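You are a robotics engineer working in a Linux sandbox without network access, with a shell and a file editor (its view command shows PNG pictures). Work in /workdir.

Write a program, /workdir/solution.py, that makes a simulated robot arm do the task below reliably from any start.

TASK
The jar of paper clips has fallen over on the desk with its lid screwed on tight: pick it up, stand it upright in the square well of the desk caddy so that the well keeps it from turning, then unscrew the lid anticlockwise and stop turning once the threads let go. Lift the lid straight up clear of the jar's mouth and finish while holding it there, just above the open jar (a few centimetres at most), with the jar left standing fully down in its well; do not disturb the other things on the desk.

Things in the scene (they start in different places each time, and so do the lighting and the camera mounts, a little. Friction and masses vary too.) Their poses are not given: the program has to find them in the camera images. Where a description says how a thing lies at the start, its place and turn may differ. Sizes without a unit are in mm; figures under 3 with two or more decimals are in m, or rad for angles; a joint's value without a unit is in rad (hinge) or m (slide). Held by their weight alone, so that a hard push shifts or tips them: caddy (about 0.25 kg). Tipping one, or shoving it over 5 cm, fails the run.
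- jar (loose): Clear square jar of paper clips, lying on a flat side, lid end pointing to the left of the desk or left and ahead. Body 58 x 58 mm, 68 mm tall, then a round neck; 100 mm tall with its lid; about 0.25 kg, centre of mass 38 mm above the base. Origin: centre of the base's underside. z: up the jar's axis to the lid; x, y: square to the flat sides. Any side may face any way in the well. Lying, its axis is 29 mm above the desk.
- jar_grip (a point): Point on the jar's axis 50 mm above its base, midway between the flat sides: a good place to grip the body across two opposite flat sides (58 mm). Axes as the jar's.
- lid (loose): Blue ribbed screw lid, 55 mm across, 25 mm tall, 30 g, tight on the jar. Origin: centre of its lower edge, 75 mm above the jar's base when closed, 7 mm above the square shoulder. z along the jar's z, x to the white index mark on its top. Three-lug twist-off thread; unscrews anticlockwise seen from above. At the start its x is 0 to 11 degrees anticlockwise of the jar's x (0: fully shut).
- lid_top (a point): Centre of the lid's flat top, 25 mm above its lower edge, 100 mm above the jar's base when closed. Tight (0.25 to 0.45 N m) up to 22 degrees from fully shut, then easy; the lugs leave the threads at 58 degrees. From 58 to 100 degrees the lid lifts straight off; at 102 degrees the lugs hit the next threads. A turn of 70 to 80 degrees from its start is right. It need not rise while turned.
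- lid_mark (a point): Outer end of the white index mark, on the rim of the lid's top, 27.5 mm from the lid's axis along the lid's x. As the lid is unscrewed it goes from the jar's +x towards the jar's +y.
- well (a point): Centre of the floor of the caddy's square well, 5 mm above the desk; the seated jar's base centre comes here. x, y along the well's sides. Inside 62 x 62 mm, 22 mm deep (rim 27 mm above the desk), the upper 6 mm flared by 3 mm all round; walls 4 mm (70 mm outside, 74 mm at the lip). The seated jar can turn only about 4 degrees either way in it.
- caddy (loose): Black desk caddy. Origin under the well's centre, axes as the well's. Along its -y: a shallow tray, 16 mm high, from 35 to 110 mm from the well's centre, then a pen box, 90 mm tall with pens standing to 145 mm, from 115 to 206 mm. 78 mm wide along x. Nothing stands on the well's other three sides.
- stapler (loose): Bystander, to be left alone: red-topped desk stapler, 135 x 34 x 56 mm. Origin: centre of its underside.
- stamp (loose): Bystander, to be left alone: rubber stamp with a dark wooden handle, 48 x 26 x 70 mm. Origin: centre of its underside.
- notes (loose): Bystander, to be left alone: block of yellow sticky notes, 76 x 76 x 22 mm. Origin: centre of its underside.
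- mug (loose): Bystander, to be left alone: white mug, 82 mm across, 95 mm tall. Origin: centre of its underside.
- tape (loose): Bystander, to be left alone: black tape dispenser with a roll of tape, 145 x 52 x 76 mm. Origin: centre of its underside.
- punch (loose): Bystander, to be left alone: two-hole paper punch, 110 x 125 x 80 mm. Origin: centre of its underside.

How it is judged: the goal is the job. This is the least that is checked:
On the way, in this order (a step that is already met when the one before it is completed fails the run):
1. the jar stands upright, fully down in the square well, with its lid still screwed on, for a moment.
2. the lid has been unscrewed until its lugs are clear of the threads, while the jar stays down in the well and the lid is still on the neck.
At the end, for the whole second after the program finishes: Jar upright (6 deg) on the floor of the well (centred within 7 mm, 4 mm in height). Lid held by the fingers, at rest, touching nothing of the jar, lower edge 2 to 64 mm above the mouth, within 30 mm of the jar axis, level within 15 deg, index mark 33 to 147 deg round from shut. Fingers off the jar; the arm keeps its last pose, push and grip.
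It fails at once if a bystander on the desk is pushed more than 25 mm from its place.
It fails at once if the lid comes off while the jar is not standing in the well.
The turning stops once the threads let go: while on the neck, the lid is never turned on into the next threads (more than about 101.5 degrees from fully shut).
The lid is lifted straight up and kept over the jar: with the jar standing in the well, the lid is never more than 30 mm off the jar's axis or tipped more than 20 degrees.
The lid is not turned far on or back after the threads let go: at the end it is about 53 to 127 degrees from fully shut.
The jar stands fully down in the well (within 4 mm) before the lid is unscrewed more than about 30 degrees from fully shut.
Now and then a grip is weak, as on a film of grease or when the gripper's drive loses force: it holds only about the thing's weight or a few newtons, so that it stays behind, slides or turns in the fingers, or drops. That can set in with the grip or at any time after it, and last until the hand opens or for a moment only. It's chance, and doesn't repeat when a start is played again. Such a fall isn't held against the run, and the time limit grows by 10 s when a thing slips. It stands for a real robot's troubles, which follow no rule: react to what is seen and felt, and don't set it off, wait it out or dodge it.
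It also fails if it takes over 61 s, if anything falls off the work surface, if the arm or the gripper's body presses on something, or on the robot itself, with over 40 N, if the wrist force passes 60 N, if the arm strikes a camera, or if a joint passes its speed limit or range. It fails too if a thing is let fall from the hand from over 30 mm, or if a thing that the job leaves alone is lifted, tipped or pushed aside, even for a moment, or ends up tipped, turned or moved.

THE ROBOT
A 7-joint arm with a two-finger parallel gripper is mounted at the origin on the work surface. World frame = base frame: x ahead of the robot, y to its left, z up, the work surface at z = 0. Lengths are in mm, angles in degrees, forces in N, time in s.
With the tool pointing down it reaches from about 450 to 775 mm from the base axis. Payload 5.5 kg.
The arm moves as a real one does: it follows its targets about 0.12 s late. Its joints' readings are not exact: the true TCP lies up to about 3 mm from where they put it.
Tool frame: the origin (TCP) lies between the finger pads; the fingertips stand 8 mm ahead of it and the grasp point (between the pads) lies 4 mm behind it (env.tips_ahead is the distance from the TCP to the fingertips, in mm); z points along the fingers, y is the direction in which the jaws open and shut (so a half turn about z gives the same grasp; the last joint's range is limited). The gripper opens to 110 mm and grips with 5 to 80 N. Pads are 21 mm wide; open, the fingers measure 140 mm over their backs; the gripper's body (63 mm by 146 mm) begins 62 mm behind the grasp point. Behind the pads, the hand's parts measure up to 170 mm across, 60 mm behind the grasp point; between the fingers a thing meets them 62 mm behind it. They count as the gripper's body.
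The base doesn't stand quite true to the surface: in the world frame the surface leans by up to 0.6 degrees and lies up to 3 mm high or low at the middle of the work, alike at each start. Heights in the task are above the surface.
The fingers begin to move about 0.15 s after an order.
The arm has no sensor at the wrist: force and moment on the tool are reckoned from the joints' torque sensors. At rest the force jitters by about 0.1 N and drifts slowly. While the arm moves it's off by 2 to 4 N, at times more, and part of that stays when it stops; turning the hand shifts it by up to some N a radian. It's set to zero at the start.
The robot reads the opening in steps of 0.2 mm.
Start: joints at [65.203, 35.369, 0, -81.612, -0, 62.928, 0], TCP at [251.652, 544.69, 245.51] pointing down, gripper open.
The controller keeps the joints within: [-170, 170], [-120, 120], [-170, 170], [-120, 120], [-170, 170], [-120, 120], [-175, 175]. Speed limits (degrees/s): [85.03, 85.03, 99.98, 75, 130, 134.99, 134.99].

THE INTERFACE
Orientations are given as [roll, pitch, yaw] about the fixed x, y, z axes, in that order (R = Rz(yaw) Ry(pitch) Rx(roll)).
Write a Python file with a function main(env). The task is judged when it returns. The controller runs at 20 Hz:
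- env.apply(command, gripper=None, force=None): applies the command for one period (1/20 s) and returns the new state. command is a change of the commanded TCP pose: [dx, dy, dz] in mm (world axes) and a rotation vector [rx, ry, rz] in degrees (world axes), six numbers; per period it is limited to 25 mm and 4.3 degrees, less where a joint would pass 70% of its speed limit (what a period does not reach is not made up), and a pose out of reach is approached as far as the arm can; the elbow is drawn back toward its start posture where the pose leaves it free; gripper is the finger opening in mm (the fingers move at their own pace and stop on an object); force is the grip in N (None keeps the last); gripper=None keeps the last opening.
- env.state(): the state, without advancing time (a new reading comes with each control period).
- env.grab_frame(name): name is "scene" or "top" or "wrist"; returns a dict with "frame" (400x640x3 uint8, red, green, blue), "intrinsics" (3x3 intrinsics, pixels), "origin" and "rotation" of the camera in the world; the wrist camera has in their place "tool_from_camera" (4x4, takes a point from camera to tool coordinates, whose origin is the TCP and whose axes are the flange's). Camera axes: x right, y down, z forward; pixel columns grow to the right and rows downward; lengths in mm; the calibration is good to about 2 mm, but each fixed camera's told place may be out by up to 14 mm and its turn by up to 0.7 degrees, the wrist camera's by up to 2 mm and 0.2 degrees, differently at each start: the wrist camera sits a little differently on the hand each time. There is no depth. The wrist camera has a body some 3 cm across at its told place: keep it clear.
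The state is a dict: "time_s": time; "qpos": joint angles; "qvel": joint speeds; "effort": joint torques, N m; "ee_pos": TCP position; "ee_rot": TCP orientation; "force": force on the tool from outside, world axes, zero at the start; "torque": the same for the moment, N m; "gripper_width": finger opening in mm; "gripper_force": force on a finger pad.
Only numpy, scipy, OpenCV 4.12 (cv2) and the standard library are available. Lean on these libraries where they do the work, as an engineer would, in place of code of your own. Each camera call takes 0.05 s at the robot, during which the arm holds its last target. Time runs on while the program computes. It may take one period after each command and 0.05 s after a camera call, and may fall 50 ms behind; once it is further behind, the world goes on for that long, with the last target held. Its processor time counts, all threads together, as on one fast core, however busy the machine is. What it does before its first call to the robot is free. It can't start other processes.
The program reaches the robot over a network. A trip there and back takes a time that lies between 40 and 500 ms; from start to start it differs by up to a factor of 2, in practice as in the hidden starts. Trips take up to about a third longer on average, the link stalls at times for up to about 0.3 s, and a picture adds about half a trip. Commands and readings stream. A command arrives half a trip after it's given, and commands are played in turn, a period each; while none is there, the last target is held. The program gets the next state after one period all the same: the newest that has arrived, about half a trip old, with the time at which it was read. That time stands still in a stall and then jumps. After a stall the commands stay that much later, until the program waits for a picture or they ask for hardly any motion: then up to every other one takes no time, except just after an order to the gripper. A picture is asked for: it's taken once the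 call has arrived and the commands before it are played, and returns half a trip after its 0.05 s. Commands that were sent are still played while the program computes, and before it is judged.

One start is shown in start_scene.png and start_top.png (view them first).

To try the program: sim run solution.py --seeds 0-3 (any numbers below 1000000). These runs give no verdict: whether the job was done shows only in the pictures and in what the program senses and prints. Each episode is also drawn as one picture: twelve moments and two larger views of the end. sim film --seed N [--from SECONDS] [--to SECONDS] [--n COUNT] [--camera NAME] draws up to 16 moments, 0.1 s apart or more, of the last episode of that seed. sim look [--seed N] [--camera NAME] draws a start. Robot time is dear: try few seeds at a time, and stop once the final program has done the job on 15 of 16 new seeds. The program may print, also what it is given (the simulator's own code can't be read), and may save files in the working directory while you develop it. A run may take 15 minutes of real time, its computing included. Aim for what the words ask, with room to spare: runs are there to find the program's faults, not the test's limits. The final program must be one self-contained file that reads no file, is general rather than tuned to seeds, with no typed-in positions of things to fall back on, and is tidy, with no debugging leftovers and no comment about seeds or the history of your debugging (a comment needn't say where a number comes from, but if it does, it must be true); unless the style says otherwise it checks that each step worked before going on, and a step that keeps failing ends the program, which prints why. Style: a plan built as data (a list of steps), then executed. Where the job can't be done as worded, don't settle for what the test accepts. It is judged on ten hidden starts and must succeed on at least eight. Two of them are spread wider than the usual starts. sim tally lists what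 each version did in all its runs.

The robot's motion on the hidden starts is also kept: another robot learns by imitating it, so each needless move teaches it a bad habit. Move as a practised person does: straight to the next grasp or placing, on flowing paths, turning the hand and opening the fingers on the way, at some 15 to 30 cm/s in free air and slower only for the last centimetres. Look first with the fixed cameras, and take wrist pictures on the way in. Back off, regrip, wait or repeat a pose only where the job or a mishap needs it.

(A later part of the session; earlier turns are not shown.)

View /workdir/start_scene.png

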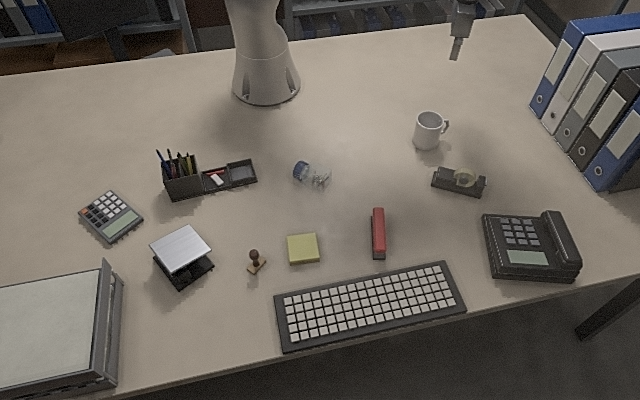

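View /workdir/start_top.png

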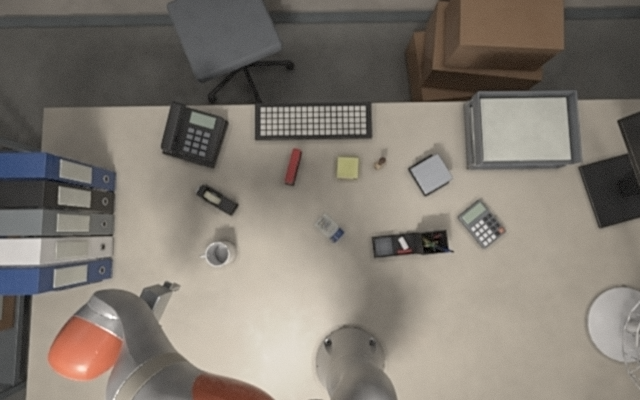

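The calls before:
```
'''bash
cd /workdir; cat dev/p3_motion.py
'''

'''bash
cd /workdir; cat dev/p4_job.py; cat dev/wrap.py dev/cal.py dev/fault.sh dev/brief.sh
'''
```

```text
# ---------------------------------------------------------------- the arm

PERIOD = 0.05
SPEED, TURN_RATE = 280.0, 80.0
JOINT_RANGE = np.array([170, 120, 170, 120, 170, 120, 175.0])
JOINT_SPEED = 0.6 * np.array([85, 85, 100, 75, 130, 135, 135.0])
LINKS = (360.0, 0.0, 420.0, 0.0, 400.0, 0.0, 275.5)
JOINT_AXES = np.array([(0, 0, 1), (0, 1, 0), (0, 0, 1), (0, -1, 0), (0, 0, 1), (0, 1, 0), (0, 0, 1.0)])
ELBOW_PULL = np.array([0, 0.5, 0.5, 0.5, 0.5, 0.5, 0])  # per second, towards the start posture
TOOL_IN_HAND = np.diag([-1.0, 1.0, -1.0])


def kinematics(joints):
    """TCP positions, tool rotations and Jacobians (m, rad) for rows of joint angles."""
    turns = Rotation.from_rotvec((joints[..., None] * JOINT_AXES).reshape(-1, 3), degrees=True)
    turns = turns.as_matrix().reshape(-1, 7, 3, 3)
    position, rotation, axes, pivots = np.zeros((len(joints), 3)), np.eye(3), [], []
    for k, length in enumerate(LINKS):
        rotation = rotation @ turns[:, k]
        axes.append(rotation @ JOINT_AXES[k])
        pivots.append(position)
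        position = position + length * rotation[..., 2]
    axes, levers = np.stack(axes, 2), (position[..., None] - np.stack(pivots, 2)) / 1000
    return position, rotation, np.concatenate([np.cross(axes, levers, axis=1), axes], 1)


def predict(paths, joints, posture):
    """Joint angles along hand paths as the controller would pick them, and each stretch's least time."""
    change = np.diff(paths, axis=1)
    times = np.maximum(np.linalg.norm(change[..., :3], axis=-1) / SPEED,
                       np.linalg.norm(change[..., 3:], axis=-1) / TURN_RATE)
    tools = frame(paths) @ TOOL_IN_HAND
    track = [np.tile(joints, (len(paths), 1))]
    for k in range(1, paths.shape[1]):
        position, rotation, jacobian = kinematics(track[-1])
        turn = Rotation.from_matrix(tools[:, k] @ rotation.transpose(0, 2, 1)).as_rotvec()
        pull = np.radians(posture - track[-1]) * ELBOW_PULL * times[:, k - 1, None]
        error = np.c_[(paths[:, k, :3] - position) / 1000, turn][..., None] - jacobian @ pull[..., None]
        across = jacobian.transpose(0, 2, 1)
        step = across @ np.linalg.solve(jacobian @ across + 1e-4 * np.eye(6), error)
        track.append(track[-1] + np.degrees(pull + step[..., 0]))
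    track = np.stack(track, 1)
    return track, np.maximum(times, (np.abs(np.diff(track, axis=1)) / JOINT_SPEED).max(-1))


def sweep(start, end, via=(), turning=(0.0, 1.0), count=20):
    """A Bezier path of poses that turns the hand evenly during the given part of it."""
    u = np.linspace(0, 1, count)[:, None]
    points = [np.asarray(p, float)[:3] for p in (start, *via, end)]
    while len(points) > 1:
        points = [a + u * (b - a) for a, b in zip(points, points[1:])]
    turned = np.clip((u - turning[0]) / (turning[1] - turning[0]), 0, 1)
    return np.hstack([points[0], start[3:] + turned * (end[3:] - start[3:])])


class Arm:
    """Streams poses to the robot and keeps track of the one last commanded."""

    def __init__(self, env):
        self.env, self.state = env, env.state()
        self.posture = np.array(self.state["qpos"])
        self.pose, self.force = np.zeros(5), 0.0
        self.adopt_reading()

    def tool_rotation(self):
        return Rotation.from_euler("xyz", self.state["ee_rot"], degrees=True).as_matrix()

    def reading(self):
        """The hand's pose as last read."""
        hand = self.tool_rotation() @ TOOL_IN_HAND
        yaw = np.degrees(np.arctan2(-hand[0, 1], hand[1, 1]))
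        tilt = np.degrees(np.arctan2(-hand[2, 0], hand[2, 2]))
        return np.r_[self.state["ee_pos"], self.pose[3] + wrap(yaw - self.pose[3]), tilt]

    def adopt_reading(self):
        """At rest in free air the arm is where it was sent, so this forgets any motion it dropped."""
        if np.abs(self.reading() - self.pose).max() > .6 and self.state['time_s'] > 0: LOG('DROPPED', self.reading() - self.pose)
        self.pose, self.rotation = self.reading(), self.tool_rotation()

    def send(self, pose, opening=None, force=None):
        rotation = frame(pose) @ TOOL_IN_HAND
        turn = Rotation.from_matrix(rotation @ self.rotation.T).as_rotvec(degrees=True)
        self.state = self.env.apply(np.r_[pose[:3] - self.pose[:3], turn], gripper=opening, force=force)
        self.pose, self.rotation, self.force = np.array(pose), rotation, force or self.force

    def timed(self, path, speed=SPEED, blend=7):
        """One pose for each period along a path, with starts, stops and corners smoothed."""
        times = predict(path[None], self.state["qpos"], self.posture)[1][0]
        times = np.maximum(times, np.linalg.norm(np.diff(path[:, :3], axis=0), axis=1) / speed)
        clock = np.r_[0, np.cumsum(times + 1e-6)]
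        ticks = np.arange(-(blend // 2) + 1, np.ceil(clock[-1] / PERIOD) + blend // 2 + 1) * PERIOD
        poses = np.stack([np.interp(ticks, clock, column) for column in path.T], 1)
        return uniform_filter1d(poses, blend, axis=0, mode="nearest")

    def follow(self, path, speed=SPEED, opening=None, force=None, until=lambda state: False):
        """Move along a path. Returns whether `until` cut it short."""
        for pose in self.timed(path, speed):
            self.send(pose, opening, force)
            opening = force = None
            if until(self.state):
                return True
        return False

    def settle(self):
        """Wait for the arm to catch up with its commands."""
        for _ in range(14):
            self.send(self.pose)
            if np.all(np.abs(self.reading() - self.pose) < (2, 2, 2, 1.5, 0.6)):
                return

    def yield_to_contact(self):
        """Take back the commands that have run ahead of an arm that has met something."""
        self.send(self.reading())

    def grip_is_weak(self):
        return self.state["gripper_force"] < 0.5 * self.force

    def close(self, force):
        """Close the fingers until they stop; returns the opening."""
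        self.send(self.pose, 0.0, force)
        widths = [self.state["gripper_width"]]
        for _ in range(40):
            read_at = self.state["time_s"]
            self.send(self.pose)
            widths.append(self.state["gripper_width"])
            if widths[-1] < widths[0] - 2 and self.state["time_s"] > read_at and widths[-2] - widths[-1] < 0.5:
                break
        return widths[-1]

    def release(self, opening):
        """Open the fingers, and return as soon as they are wider than the jar."""
        self.send(self.pose, opening)
        for _ in range(30):
            if self.state["gripper_width"] > JAR_WIDTH + 3:
                return
            self.send(self.pose)
        raise Setback("the fingers do not open")

    def look(self, camera):
        shot = self.env.grab_frame(camera)
        self.state = self.env.state()
        if camera != "wrist":
            return View(shot, Rotation.from_euler("xyz", shot["rotation"], degrees=True).as_matrix(), shot["origin"])
        mount, tool = np.asarray(shot["tool_from_camera"]), self.tool_rotation()
        return View(shot, tool @ mount[:3, :3], self.state["ee_pos"] + tool @ mount[:3, 3])

    def look_at_rest(self):
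        self.settle()
        view = self.look("wrist")
        self.adopt_reading()
        return view


# ---------------------------------------------------------------- routes

GRASP_POINT = np.array([0.0, 0.0, 4.0])     # in the hand's frame
JAR_GRIP = np.array([0.0, 0.0, 52.0])       # in the jar's frame
LID_GRIP = LID_BOTTOM + 11.0                # height of the TCP above the jar's base
JAR_IN_VIEW = np.array([25.0, 0.0, -85.0])  # where, in the hand's frame, things are looked at
WELL_IN_VIEW = np.array([75.0, 0.0, -160.0])
WELL_IN_SIDE_VIEW = np.array([66.0, 0.0, -200.0])  # from a side, the range needs the far wall too
OPENING = 82.0
HOVER = WELL_RIM - WELL_FLOOR + 8.0         # height above its seat from which the jar goes straight down

# Balls (x, y, z, radius) in the hand's frame: fingers, body, camera, flange and wrist.
HAND = np.vstack([np.c_[box((0,), (-48, 48), (2, 25, 48)), np.full(6, 12)],
                  np.c_[box((-26, 0, 26), np.linspace(-68, 68, 7), (70, 105, 140)), np.full(63, 6)],
                  [(82, 6, 130, 22), (50, 6, 135, 20), (0, 0, 175, 55), (0, 0, 220, 65), (0, 0, 275, 90)]])
JAR_BALLS = np.c_[box((-19, 19), (-19, 19), (10, 50, 90)), np.full(12, 12)]

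# lean: the hand's angle to the jar's axis; pick_yaw and place_yaw: the hand's yaw at either end;
# swivel: a turn of the jar on the desk first, for when it can't be stood up as it lies;
# height: how high the carry arches.
Route = namedtuple("Route", "lean pick_yaw swivel place_yaw height")


class Grip(namedtuple("Grip", "base lean")):
    """How the jar sits in the hand: its base in the hand's frame, and its tilt less the hand's."""

    @classmethod
    def intended(cls, lean):
        return cls(GRASP_POINT - frame((0, 0, 0, 0, lean)) @ JAR_GRIP, lean)

    @classmethod
    def between(cls, hand, jar):
        return cls((jar[:3] - hand[:3]) @ frame(hand), jar[4] - hand[4])

    def jar(self, hand):
        return np.concatenate([hand[..., :3] + frame(hand) @ self.base, hand[..., 3:] + (0, self.lean)], -1)

    def seated(self, caddy, yaw):
        """The hand's pose with the jar upright on the well's floor."""
        return pose_with(self.base, caddy[:3] + (0, 0, WELL_FLOOR), yaw, -self.lean)


def at_height(pose, z):
    return np.r_[pose[:2], z]


def first_grasp(jar, route):
    tilt = 0.0 if route.swivel else jar[4] - route.lean
    return pose_with(GRASP_POINT, placed(jar, JAR_GRIP), route.pick_yaw, tilt)


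def carrying_grasp(jar, route):
    return pose_with(GRASP_POINT, placed(jar, JAR_GRIP), route.pick_yaw + route.swivel, jar[4] - route.lean)


def lid_pose(jar, yaw):
    return np.r_[placed(jar, (0, 0, LID_GRIP)), yaw, 0.0]


def path_to_jar(start, jar, route):
    """To where the wrist camera sees the whole jar, part of the way down to the grasp."""
    look = pose_with(JAR_IN_VIEW, placed(jar, JAR_MIDDLE), route.pick_yaw, 0.6 * first_grasp(jar, route)[4])
    via = [(2 * start + look) / 3, (start + 4 * look) / 5]
    return sweep(start, look, [at_height(p, max(p[2], 170)) for p in via])


def path_to_grasp(start, jar, route):
    grasp = first_grasp(jar, route)
    return sweep(start, grasp, [moved(grasp, z=55)], turning=(0, 0.7), count=14)


def path_of_swivel(start, route):
    end, lift = moved(start, yaw=route.swivel), 10.0 if route.swivel else 0.0
    return sweep(start, end, [moved(start, z=lift), moved(end, z=lift)], turning=(0.1, 0.9), count=10)


def from_side(caddy, route):
    return abs(wrap(route.place_yaw - caddy[3] + 90)) > 45


def path_to_well(start, caddy, route):
    """Up and over to where the wrist camera sees the well past the jar."""
    in_view = WELL_IN_SIDE_VIEW if from_side(caddy, route) else WELL_IN_VIEW
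    look = pose_with(in_view, caddy[:3], route.place_yaw, -0.45 * route.lean)
    via = [at_height(start, route.height), at_height((start + 2 * look) / 3, max(route.height, look[2]))]
    return sweep(start, look, via, turning=(0.12, 1), count=30)


def path_over_well(start, seat):
    return sweep(start, moved(seat, z=HOVER), [moved(seat, z=HOVER + 45)], turning=(0, 0.8), count=14)


def candidate_routes(jar, caddy):
    def windings(yaw, spot):
        """The equivalents of a yaw that the last joint might reach, with their angle to the spot's bearing."""
        bearing = np.degrees(np.arctan2(spot[1], spot[0]))
        return [(bearing + off, off) for off in wrap(yaw - bearing) + np.array([-360, 0, 360]) if abs(off) < 215]

    if jar[4] > 0:
        picks = [(yaw, 0.0) for yaw, _ in windings(jar[3], jar)]
        picks += [(yaw, np.sign(off) * 80 - off) for yaw, off in windings(jar[3], jar) if abs(off) > 105 and jar[4] == 90]
    else:
        picks = [(yaw, 0.0) for side in range(0, 360, 90) for yaw, _ in windings(jar[3] + side, jar)]
    places = [yaw for side in (-90, 0, 180) for yaw, off in windings(caddy[3] + side, caddy) if off < 90]
    return [Route(lean, pick, swivel, place, height)
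            for lean, (pick, swivel), place, height in product(range(35, 76, 5), picks, places, (130, 210))]


def best_route(arm, routes, jar, caddy, obstacles, approach):
    """The route that best combines speed, room for the joints and distance from other things."""
    if not routes:
        raise JarElsewhere("the jar points another way than expected")
    paths, jars = [], []
    for route in routes:
        grip = Grip.intended(route.lean)
        seat = grip.seated(caddy, route.place_yaw)
        lid = lid_pose(grip.jar(seat), route.place_yaw)
        legs = [path_to_jar(arm.pose, jar, route) if approach else arm.pose[None]]
        legs.append(path_to_grasp(legs[-1][-1], jar, route))
        swivel = path_of_swivel(legs[-1][-1], route)
        regrasp = sweep(swivel[-1], carrying_grasp(jar, route), count=5)
        carry = path_to_well(regrasp[-1], caddy, route)
        lower = path_over_well(carry[-1], seat)
        legs += [swivel, regrasp, carry, lower, sweep(seat, lid, count=6), sweep(lid, moved(lid, yaw=85), count=6)]
        jars.append(np.vstack([Grip.intended(jar[4] - swivel[0, 4]).jar(swivel),
                               grip.jar(carry[3:]), grip.jar(lower[:-4])]))
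        paths.append(np.vstack(legs))
    paths = np.array(paths)
    joints, times = predict(paths, arm.state["qpos"], arm.posture)
    spare = JOINT_RANGE - np.abs(joints)
    spare[:, -9:, 3] = np.inf  # over the lid the elbow's bend is the same for every route
    room = spare.min((1, 2))
    within = np.flatnonzero(room > 2.5)
    if not len(within):
        raise JarElsewhere("no way of standing the jar in the well is within the arm's reach")

    def gaps(poses, balls, desk_from):
        centres = poses[..., None, :3] + balls[:, :3] @ frame(poses).swapaxes(-1, -2)
        gap = obstacles.clearance(centres)
        gap[..., desk_from:] = np.minimum(gap, centres[..., 2])[..., desk_from:]
        return (gap - balls[:, 3]).min(-1)

    crowding = np.hstack([gaps(paths[within], HAND, 6), gaps(np.array(jars)[within], JAR_BALLS, len(JAR_BALLS))])
    crowding = (np.maximum(24 - crowding, 0) / 8) ** 2
    habit = [((r.lean - 50) / 20) ** 2 + 2.0 * bool(r.swivel) + 0.7 * from_side(caddy, r) for r in routes]
    cost = (times[within].sum(1) + crowding.max(1) + 0.1 * crowding.sum(1)
            + (np.maximum(10 - room[within], 0) / 4) ** 2 + np.array(habit)[within])
    k=cost.argmin();DEBUG.update(cost=cost[k],T=times[within[k]].sum(),room=room[within[k]],gap=24-8*np.sqrt(crowding[k].max()),n=len(routes),m=len(within))
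    return routes[within[cost.argmin()]]
DEBUG={}
```

```text
# ---------------------------------------------------------------- the job

FIRM = 45.0           # grip for carrying and turning
LIGHT = 20.0          # grip for setting down: the thing slides before the wrist is strained
PRESS = 0.75          # mm of push into the lid, so that the desk's friction holds the caddy
LID_FREE = 80.0       # from fully shut, midway between leaving the threads and meeting the next
LID_LEEWAY = 11.0
JAR_PLAY = 4.0        # how far the jar turns with the lid until the well stops it
LID_LIFT = 42.0
LID_OPENING = 76.0


def slowing(path, last, gain=5.0):
    """Speeds along a path that fall to `last` at its end."""
    left = np.cumsum(np.linalg.norm(np.diff(path[:, :3], axis=0), axis=1)[::-1])[::-1]
    return np.minimum(SPEED, last + gain * left)


def empty_handed(state):
    return state["gripper_width"] < 30


class Job:
    """What is known of the scene, and the actions that the plan is made of."""

    def __init__(self, env):
        self.arm = Arm(env)
        self.jar = self.caddy = self.obstacles = self.route = self.grip = None
        self.desk = 0.0
        self.first_spot = None  # where the jar lay at the start, once the wrist camera has seen it
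        self.shut = None        # the mark's direction from the caddy's x with the lid fully shut
        self.turned = None      # how far the lid is from fully shut
        self.lid = None         # the lid as last seen, as the pose of a jar that it would close
        self.lid_in_hand = None

    # -- sensing

    def bumped(self, limit):
        """A test for a push from below of more than `limit`, or twice that from any side."""
        before = np.array(self.arm.state["force"])
        return lambda now: (now["force"][2] - before[2] > limit
                            or np.linalg.norm(now["force"] - before) > 2 * limit)

    def fingers(self):
        return [placed(self.arm.reading(), finger) for finger in fingers(self.arm.state["gripper_width"])]

    def in_well(self, jar):
        offset = placed(jar, LID_MIDDLE) - placed(self.caddy, LID_MIDDLE) - (0, 0, WELL_FLOOR)
        return np.hypot(*offset[:2]) < 10 and abs(offset[2]) < 5 and abs(jar[4]) < 8

    def loose_jar(self, view):
        """The jar's pose in a wrist picture, whether it lies, stands or leans on something."""
        fallen, best = self.first_spot is not None, Fit(None, 0.0, np.inf)
        if fallen:
            fit = fit_lid(view, moved(self.caddy, z=WELL_FLOOR), (4, 4, 3, 0, 0), span=14)
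            LOG('jar', *fit)
            if fit.support > 0.7 and self.in_well(fit.pose):
                return fit.pose
        guess = find_jar(view, self.desk, standing=fallen)
        if guess is not None:
            best = fit_jar(view, guess, (6, 6, 3, 8, 0), (10, 5, 3), self.fingers())
            LOG('jar', *best)
        if fallen and best.support < 0.65:
            for spot in blue_spots(view, self.desk + 60)[:1]:
                fit = search_lid(view, pose_with(LID_MIDDLE, spot, 0, 50), (40, 40, 60, 180, 50))
                LOG('jar', *fit)
                if fit.support > 0.75:
                    middle, yaw, tilt = placed(fit.pose, LID_MIDDLE), *fit.pose[3:]
                    if abs(tilt) < 7:
                        yaw, tilt = mark_angle(view, fit.pose) - 5, 0
                    return pose_with(LID_MIDDLE, middle, yaw + 180 * (tilt < 0), abs(tilt))
        if best.support < 0.45:
            raise JarUnseen("the wrist camera does not show the jar")
        return best.pose

    def held_jar(self, view):
        """Measure how the jar sits in the hand, and return its pose."""
        hand = self.arm.reading()
        if empty_handed(self.arm.state):
            raise JarLost("the jar slipped out of the fingers")
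        expected = self.grip.jar(hand)
        fit = fit_lid(view, expected, (4, 4, 4, 0, 0), span=20)
        free = fit_lid(view, fit.pose, (30, 30, 30, 0, 15))
        LOG('held', *fit, fit.pose - expected, free.pose - fit.pose, free.support)
        if fit.support < 0.8 or abs(free.pose[4] - expected[4]) > 3:
            fit = free
        if fit.support < 0.8:
            guess = pose_with(JAR_GRIP, placed(expected, JAR_GRIP), hand[3], expected[4] - 15)
            fit = max(fit, search_lid(view, guess, (35, 35, 35, 0, 45)), key=lambda f: f.support)
            LOG('held', *fit, fit.pose - expected)
        self.grip = Grip.between(hand, fit.pose)
        grip_height = -(self.grip.base @ frame((0, 0, 0, 0, self.grip.lean)))[2]
        if (fit.support < 0.7 or not 20 < self.grip.lean < self.route.lean + 8 or grip_height < 38
                or abs(self.arm.state["gripper_width"] - JAR_WIDTH) > 4):
            raise JarAskew("the jar has slipped too far in the fingers")
        return fit.pose

    def read_lid(self, expected):
        """Take a picture of the lid under the hand: where it is, and how far from shut."""
        view, hand = self.arm.look("wrist"), self.arm.reading()
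        expected = np.r_[expected[:3], hand[3], 0]
        fit = fit_lid(view, expected, (4, 4, 4, 0, 0), span=20)
        if fit.support < 0.55:
            fit = max(fit, search_lid(view, expected, (15, 15, 25, 90, 20)), key=lambda f: f.support)
        hidden = [placed(fit.pose, LID), placed(self.jar, BODY)] + self.fingers()
        caddy = fit_caddy(view, self.caddy, (3, 3, 0, 5, 0), 10, hidden)
        LOG('lid', hand, fit.pose, fit.support, *caddy)
        if caddy.support > 0.5:
            self.caddy = np.r_[caddy.pose[:2], self.caddy[2], caddy.pose[3:]]
        if self.shut is None and (fit.support < 0.55 or not self.in_well(fit.pose)):
            raise JarLost("the jar is not standing in the well")
        if fit.support < 0.55:
            raise LidSlipped("the lid is not where it should be")
        self.lid = pose_with(LID_MIDDLE, placed(fit.pose, LID_MIDDLE), hand[3], 0)
        mark = mark_angle(view, fit.pose) - self.caddy[3]
        if self.shut is None:
            self.shut = 90 * round((mark - 5) / 90) + JAR_PLAY
        self.turned = wrap(mark - self.shut)
        LOG('turned', self.turned, self.lid_offset())
        return view

    def lid_offset(self):
        """How far the lid as last seen is from its proper place between the fingers."""
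        hand = self.arm.reading()
        return (placed(self.lid, (0, 0, LID_GRIP)) - hand[:3]) @ frame(hand)

    def lid_held(self):
        return abs(self.arm.state["gripper_width"] - LID_WIDTH) < 2.5 and not self.arm.grip_is_weak()

    def jar_came_up(self, view):
        """Whether the jar's body shows under the lifted lid rather than down in the well."""
        hidden, image = [placed(self.lid, LID)] + self.fingers(), view.light + 3 * view.tint
        up, down = (fit_outline(view, [([BODY], image, 0.08)], np.r_[self.lid[:2], z, self.caddy[3] + JAR_PLAY, 0],
                                (1, 1, 0.5, 2, 0), (5, 3), hidden).support for z in (self.lid[2], self.jar[2]))
        LOG('body', up, down)
        return up > down + 0.2

    # -- the steps of the plan

    def survey(self):
        top, scene = self.arm.look("top"), self.arm.look("scene")
        self.caddy = find_caddy(top, scene)
        for view in (top, scene):
            guess = find_jar(view, self.desk)
            if guess is not None:
                self.jar = fit_jar(view, guess, (8, 8, 0, 10, 0), (3, 2)).pose
                self.obstacles = Obstacles(top, self.jar, self.caddy)
                LOG('survey', self.jar, self.caddy)
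                return
        raise DeskUnclear("the jar is not to be seen")

    def approach_jar(self):
        arm = self.arm
        routes = candidate_routes(self.jar, self.caddy)
        route = best_route(arm, routes, self.jar, self.caddy, self.obstacles, approach=True)
        LOG('route', np.array(route), DEBUG)
        arm.follow(path_to_jar(arm.pose, self.jar, route), opening=OPENING)

    def sight_jar(self):
        arm = self.arm
        jar = self.loose_jar(arm.look_at_rest())
        if self.first_spot is None:
            # The top camera's error is much the same for everything that it saw.
            shift = (placed(jar, LID_MIDDLE) - placed(self.jar, LID_MIDDLE))[:2].clip(-35, 35)
            self.desk, self.first_spot = np.clip(jar[2] - JAR_WIDTH / 2, -6, 6), placed(jar, JAR_GRIP)
            self.caddy, self.obstacles.shift = moved(self.caddy, *shift, self.desk), shift
        self.jar = self.lid = jar
        if self.in_well(jar):
            raise JarInWell("the jar is standing in the well")
        offset = (placed(jar, JAR_MIDDLE) - arm.pose[:3]) @ frame(arm.pose) - JAR_IN_VIEW
        if np.hypot(*offset[:2]) > 45:
            raise JarElsewhere("the jar is not under the hand")
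        routes = [route for route in candidate_routes(jar, self.caddy) if abs(route.pick_yaw - arm.pose[3]) < 30]
        self.route = best_route(arm, routes, jar, self.caddy, self.obstacles, approach=False)
        LOG('route', np.array(self.route), DEBUG)

    def close_on_jar(self):
        arm = self.arm
        arm.close(FIRM)
        if arm.grip_is_weak() and not empty_handed(arm.state):
            arm.release(JAR_WIDTH + 10)
            arm.close(FIRM)
        if abs(arm.state["gripper_width"] - JAR_WIDTH) > 4:
            raise JarLost(f"the fingers closed to {arm.state['gripper_width']:.0f} mm, not on the jar's flat sides")
        self.grip = Grip.between(arm.pose, self.jar)

    def grasp_jar(self):
        arm = self.arm
        path = path_to_grasp(arm.pose, self.jar, self.route)
        if arm.follow(path, slowing(path, 50), until=self.bumped(10)):
            arm.yield_to_contact()
            raise JarLost("the hand met something on its way to the jar")
        self.close_on_jar()
        if self.route.swivel:
            grasp = carrying_grasp(self.jar, self.route)
            arm.follow(path_of_swivel(arm.pose, self.route))
            self.jar = self.grip.jar(arm.pose)
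            arm.release(OPENING)
            arm.follow(sweep(arm.pose, grasp))
            self.close_on_jar()

    def carry_jar(self):
        arm, clear = self.arm, self.arm.pose
        if np.hypot(*(self.grip.jar(arm.pose) - self.caddy)[:2]) < 30:
            clear = moved(arm.pose, z=HOVER)
        path = np.vstack([sweep(arm.pose, clear, count=3), path_to_well(clear, self.caddy, self.route)])
        if arm.follow(path, force=FIRM, until=empty_handed):
            raise JarLost("the jar slipped out of the fingers")

    def sight_well(self):
        view = self.arm.look_at_rest()
        jar = self.held_jar(view)
        hidden = [placed(jar, LID), placed(jar, BODY)] + self.fingers()
        for span, turn in ((24, 0), (56, 0), (56, -6), (56, 6)):
            fit = fit_caddy(view, moved(self.caddy, yaw=turn), (15, 15, 3, 4, 0), span, hidden)
            LOG('caddy', self.caddy, *fit)
            if fit.support > 0.6 and fit.doubt < 1.0 and abs(fit.pose[2] - self.desk) < 9:
                self.caddy = fit.pose
                return
        self.caddy = match_caddy(view, self.caddy, 60)[1]
        raise WellMissed("the wrist camera does not show the well clearly")

    def seat_jar(self):
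        arm = self.arm
        seat = self.grip.seated(self.caddy, self.route.place_yaw + wrap(self.caddy[3] - self.route.place_yaw, 90))
        down = sweep(moved(seat, z=HOVER), moved(seat, z=-4), count=35)
        path = np.vstack([path_over_well(arm.pose, seat), down[1:]])
        speed = np.interp(path[1:, 2] - seat[2], (2, 7, HOVER - 6, HOVER + 25), (12, 40, 40, 220))
        unloaded = arm.state["force"][2]

        def stopped(state):
            """Brushing the flare is let pass; near the floor a light touch is enough."""
            nonlocal unloaded
            above, push = state["ee_pos"][2] - seat[2], state["force"][2] - unloaded
            if above > HOVER - 4:
                unloaded += 0.3 * push
            return push > (16 if above > 5 else 5) or empty_handed(state)

        touched = arm.follow(path, speed, force=LIGHT, until=stopped)
        if touched:
            arm.yield_to_contact()
        self.jar = self.grip.jar(arm.pose)
        LOG('seat', touched, arm.pose - seat, arm.state['force'])
        if not touched or empty_handed(arm.state) or abs(arm.pose[2] - seat[2]) > 3.5:
            self.jar = self.held_jar(arm.look_at_rest())
            if not self.in_well(self.jar):
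                raise WellMissed("the jar did not go down into the well")
        self.lid = self.jar

    def grasp_lid(self):
        arm = self.arm
        arm.release(LID_OPENING)
        grasp = lid_pose(self.lid, arm.pose[3])
        arm.follow(sweep(arm.pose, grasp, [at_height(grasp, max(arm.pose[2], (arm.pose[2] + grasp[2]) / 2))]))
        arm.close(FIRM)
        self.read_lid(self.lid)
        if not self.lid_held() or np.abs(self.lid_offset()).max() > 5:
            raise LidUnsure("the fingers have no firm hold of the lid")

    def unscrew_lid(self):
        arm = self.arm
        if abs(self.turned - LID_FREE) < LID_LEEWAY:
            return
        start, axis, pressing = arm.pose, self.lid_offset() * (1, 0, 0), self.bumped(5)
        began = arm.state["time_s"]
        while not pressing(arm.state):
            waited = arm.state["time_s"] - began
            if waited > 0.9:
                raise LidUnsure("the fingers slide down the lid")
            arm.send(moved(start, z=-PRESS * np.interp(waited, (0.4, 0.7), (1, 1.7))))
        path = np.array([pose_with(axis, placed(start, axis), start[3] + turn, 0)
                         for turn in np.linspace(0, LID_FREE - self.turned, 13)])
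        path[:, 2] -= (start[2] - arm.pose[2]) * np.linspace(4, 0, len(path)).clip(0, 1)
        arm.follow(path)
        arm.settle()
        self.read_lid(self.lid)
        if abs(self.turned - LID_FREE) >= LID_LEEWAY or not self.lid_held():
            raise LidUnsure(f"the lid slipped in the fingers and is {self.turned:.0f} degrees from shut")

    def lift_lid(self):
        arm, before = self.arm, self.lid_offset()
        path = sweep(arm.pose, moved(arm.pose, z=LID_LIFT))
        arm.follow(path, np.linspace(40, 120, len(path) - 1), until=empty_handed)
        arm.settle()
        self.lid = moved(self.lid, z=arm.pose[2] - path[0, 2])
        if empty_handed(arm.state):
            raise LidSlipped("the lid slipped out of the fingers")
        view = self.read_lid(self.lid)
        if np.linalg.norm(self.lid_offset() - before) > 3 or not self.lid_held():
            raise LidSlipped("the lid slipped in the fingers as it was lifted")
        if self.jar_came_up(view):
            raise LidSlipped("the jar came up with the lid")

    # -- the steps of the remedies

    def back_off(self):
        """Open the hand and raise it to look down on where the jar should have come to rest."""
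        arm = self.arm
        arm.release(OPENING)
        spot = arm.reading()[:3]
        look = pose_with(JAR_IN_VIEW * (1, 1, 1.6), at_height(spot, self.desk + 35), arm.pose[3], 0)
        look[:2] *= max(1, 440 / np.hypot(*look[:2]))
        arm.follow(sweep(arm.pose, look, [at_height(arm.pose, look[2])], turning=(0.2, 1)))

    def search_desk(self):
        for camera in ("scene", "top"):
            jar = find_jar(self.arm.look(camera), self.desk, standing=True)
            if jar is not None:
                self.jar = jar
                if jar[4] == 0 and np.hypot(*(jar - self.caddy)[:2]) < 35:
                    self.jar = self.lid = moved(self.caddy, z=WELL_FLOOR)
                    raise JarInWell("the jar is standing in the well")
                return
        raise DeskUnclear("no camera shows the jar")

    def put_jar_down(self):
        """Lower a badly held jar onto the spot that it came from."""
        arm = self.arm
        above = np.r_[at_height(self.first_spot, self.desk + 130), arm.pose[3], 0]
        above[:2] *= max(1, 440 / np.hypot(*above[:2]))
        arm.follow(sweep(arm.pose, above, [at_height(arm.pose, 190), at_height(above, 190)]), until=empty_handed)
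        down = sweep(above, moved(above, z=-98))
        if not empty_handed(arm.state) and arm.follow(down, 60, force=LIGHT / 2, until=self.bumped(5)):
            arm.yield_to_contact()

    def move_over_lid(self):
        arm = self.arm
        over = moved(lid_pose(self.jar, arm.pose[3]), z=45)
        arm.follow(sweep(arm.pose, over, [at_height(over, arm.pose[2])]))

    def put_lid_back(self):
        """Lower a lid that is still held onto the neck, let go, and see where it lies."""
        arm = self.arm
        if not empty_handed(arm.state):
            down = sweep(arm.pose, moved(arm.pose, z=min(0.0, self.jar[2] + 1 - self.lid[2])))
            if arm.follow(down, 40, force=LIGHT / 2, until=self.bumped(5)):
                arm.yield_to_contact()
        arm.release(LID_OPENING)
        arm.settle()
        self.read_lid(self.jar)
        if np.hypot(*(self.lid - self.jar)[:2]) > 20 or self.lid[2] < self.jar[2] - 10:
            raise Setback("the lid has fallen off the jar")


# ---------------------------------------------------------------- the plan

Step = namedtuple("Step", "name action")

APPROACH = [Step("approach the jar", Job.approach_jar)]
PICK = [Step("sight the jar", Job.sight_jar),
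        Step("grasp the jar", Job.grasp_jar)]
PLACE = [Step("carry the jar", Job.carry_jar),
         Step("sight the well", Job.sight_well),
         Step("seat the jar", Job.seat_jar)]
OPEN = [Step("grasp the lid", Job.grasp_lid),
        Step("unscrew the lid", Job.unscrew_lid),
        Step("lift the lid", Job.lift_lid)]
PLAN = [Step("survey the desk", Job.survey), *APPROACH, *PICK, *PLACE, *OPEN]

BACK_OFF = Step("back off", Job.back_off)
SEARCH = Step("search the desk", Job.search_desk)
REMEDIES = {
    JarUnseen: [SEARCH, *APPROACH, *PICK, *PLACE, *OPEN],
    JarElsewhere: [*APPROACH, *PICK, *PLACE, *OPEN],
    JarLost: [BACK_OFF, *PICK, *PLACE, *OPEN],
    JarAskew: [Step("put the jar down", Job.put_jar_down), BACK_OFF, *PICK, *PLACE, *OPEN],
    JarInWell: [Step("move over the lid", Job.move_over_lid), *OPEN],
    WellMissed: [*PLACE, *OPEN],
    LidUnsure: OPEN,
    LidSlipped: [Step("put the lid back", Job.put_lid_back), *OPEN],
}
TRIES = 4


def execute(job, plan):
    """Carry out a list of steps. A step that keeps failing, or has no remedy, ends the program."""
    steps, failures = list(plan), Counter()
    while steps:
        step = steps.pop(0)
        LOG(step.name)
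        try:
            step.action(job)
        except Setback as setback:
            failures[step.name] += 1
            remedy = [step, *steps] if isinstance(setback, DeskUnclear) else REMEDIES.get(type(setback))
            if remedy is None or failures[step.name] >= TRIES:
                print(f"Stopped: could not {step.name}: {setback}.")
                return
            print(f"Setback in '{step.name}': {setback}.")
            steps = list(remedy)
    print(f"Done: the lid is held above the open jar, {job.turned:.0f} degrees from shut.")


def main(env):
    execute(Job(env), PLAN)

# ---- dev logging wrapper
import pickle, hashlib, traceback
np.set_printoptions(precision=1, suppress=True, linewidth=200)
FAULT=None
class Rec:
    def __init__(s, env): s.env=env; s.log=[]; s.pics=[]; s.last={'time_s':0}; s.notes=[]; s.tips_ahead=env.tips_ahead; s.fault=FAULT; s.n=0; s.left=None; s.step=None
    def state(s): s.last=s.env.state(); return s.last
    def apply(s,c,gripper=None,force=None):
        if s.fault and s.step==s.fault[0]: s.n+=1
        if s.fault and s.n==s.fault[1] and s.left is None: s.left=s.fault[2]; s.base=s.last['gripper_width']; print('   INJECT',s.fault,s.last['ee_pos'])
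        if s.left is not None and s.fault:
            if s.left==s.fault[2]: gripper=s.base+s.fault[3]
            if s.left==0: gripper=0.; s.fault=None
            s.left-=1
        s.last=s.env.apply(c,gripper=gripper,force=force); s.log.append((np.array(c),gripper,force,s.last)); return s.last
    def grab_frame(s,n):
        f=s.env.grab_frame(n); s.pics.append((n,f,s.env.state(),len(s.log))); return f
def LOG(*a):
    if len(a)==1: REC.step=a[0]
    a=[{k:round(float(v),1) for k,v in x.items()} if isinstance(x,dict) else round(float(x),2) if isinstance(x,(float,np.floating)) else x for x in a]
    REC.notes.append((len(REC.log),len(REC.pics),a)); print('%5.2f'%REC.last['time_s'],*a)
_main=main
def main(env):
    global REC
    REC=Rec(env)
    try: _main(REC)
    except Exception: print(traceback.format_exc())
    tag=hashlib.md5(REC.pics[0][1]['frame'].tobytes()).hexdigest()[:4]
    tag+='f' if FAULT else ''
    print('TAG',tag); pickle.dump((REC.log,REC.pics,REC.notes),open(f'data/run_{tag}.pkl','wb'))
import tv
from tv import *
src=open('dev/p2_vision.py').read().replace("    doubt = spread *","    STORE[:]=[edges[np.abs(gaps(pose))<3]]\n    doubt = spread *")
STORE=[];exec(src)
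exec(open('dev/p3_motion.py').read())
def hand_of(s):
    h=Rotation.from_euler('xyz',s['ee_rot'],degrees=True).as_matrix()@TOOL_IN_HAND
    return np.r_[s['ee_pos'],np.degrees(np.arctan2(-h[0,1],h[1,1])),np.degrees(np.arctan2(-h[2,0],h[2,2]))]
def sdist(v,parts,E):
    out=[]
    for P in parts:
        uv=v.project(P);i=cv2.convexHull(uv.astype(np.float32),returnPoints=False)[:,0];a=uv[i];d=np.roll(a,-1,0)-a
        n=d[:,::-1]*(1,-1)/(np.linalg.norm(d,axis=1)[:,None]+1e-9);out.append(((E[:,None]-a)*n).sum(2).max(1))
    return np.min(out,0)
cd /workdir; sed "s/^FAULT=None/FAULT=$2/" dev/trial.py > dev/fault_$1.py; sim run dev/fault_$1.py --seeds $1 | grep -vE "printed" | cut -c1-190
grep -vE "^ +[0-9.]+ (survey|approach|sight|grasp|carry|seat the|unscrew|lift the)|printed|drawn" | cut -c1-190
```

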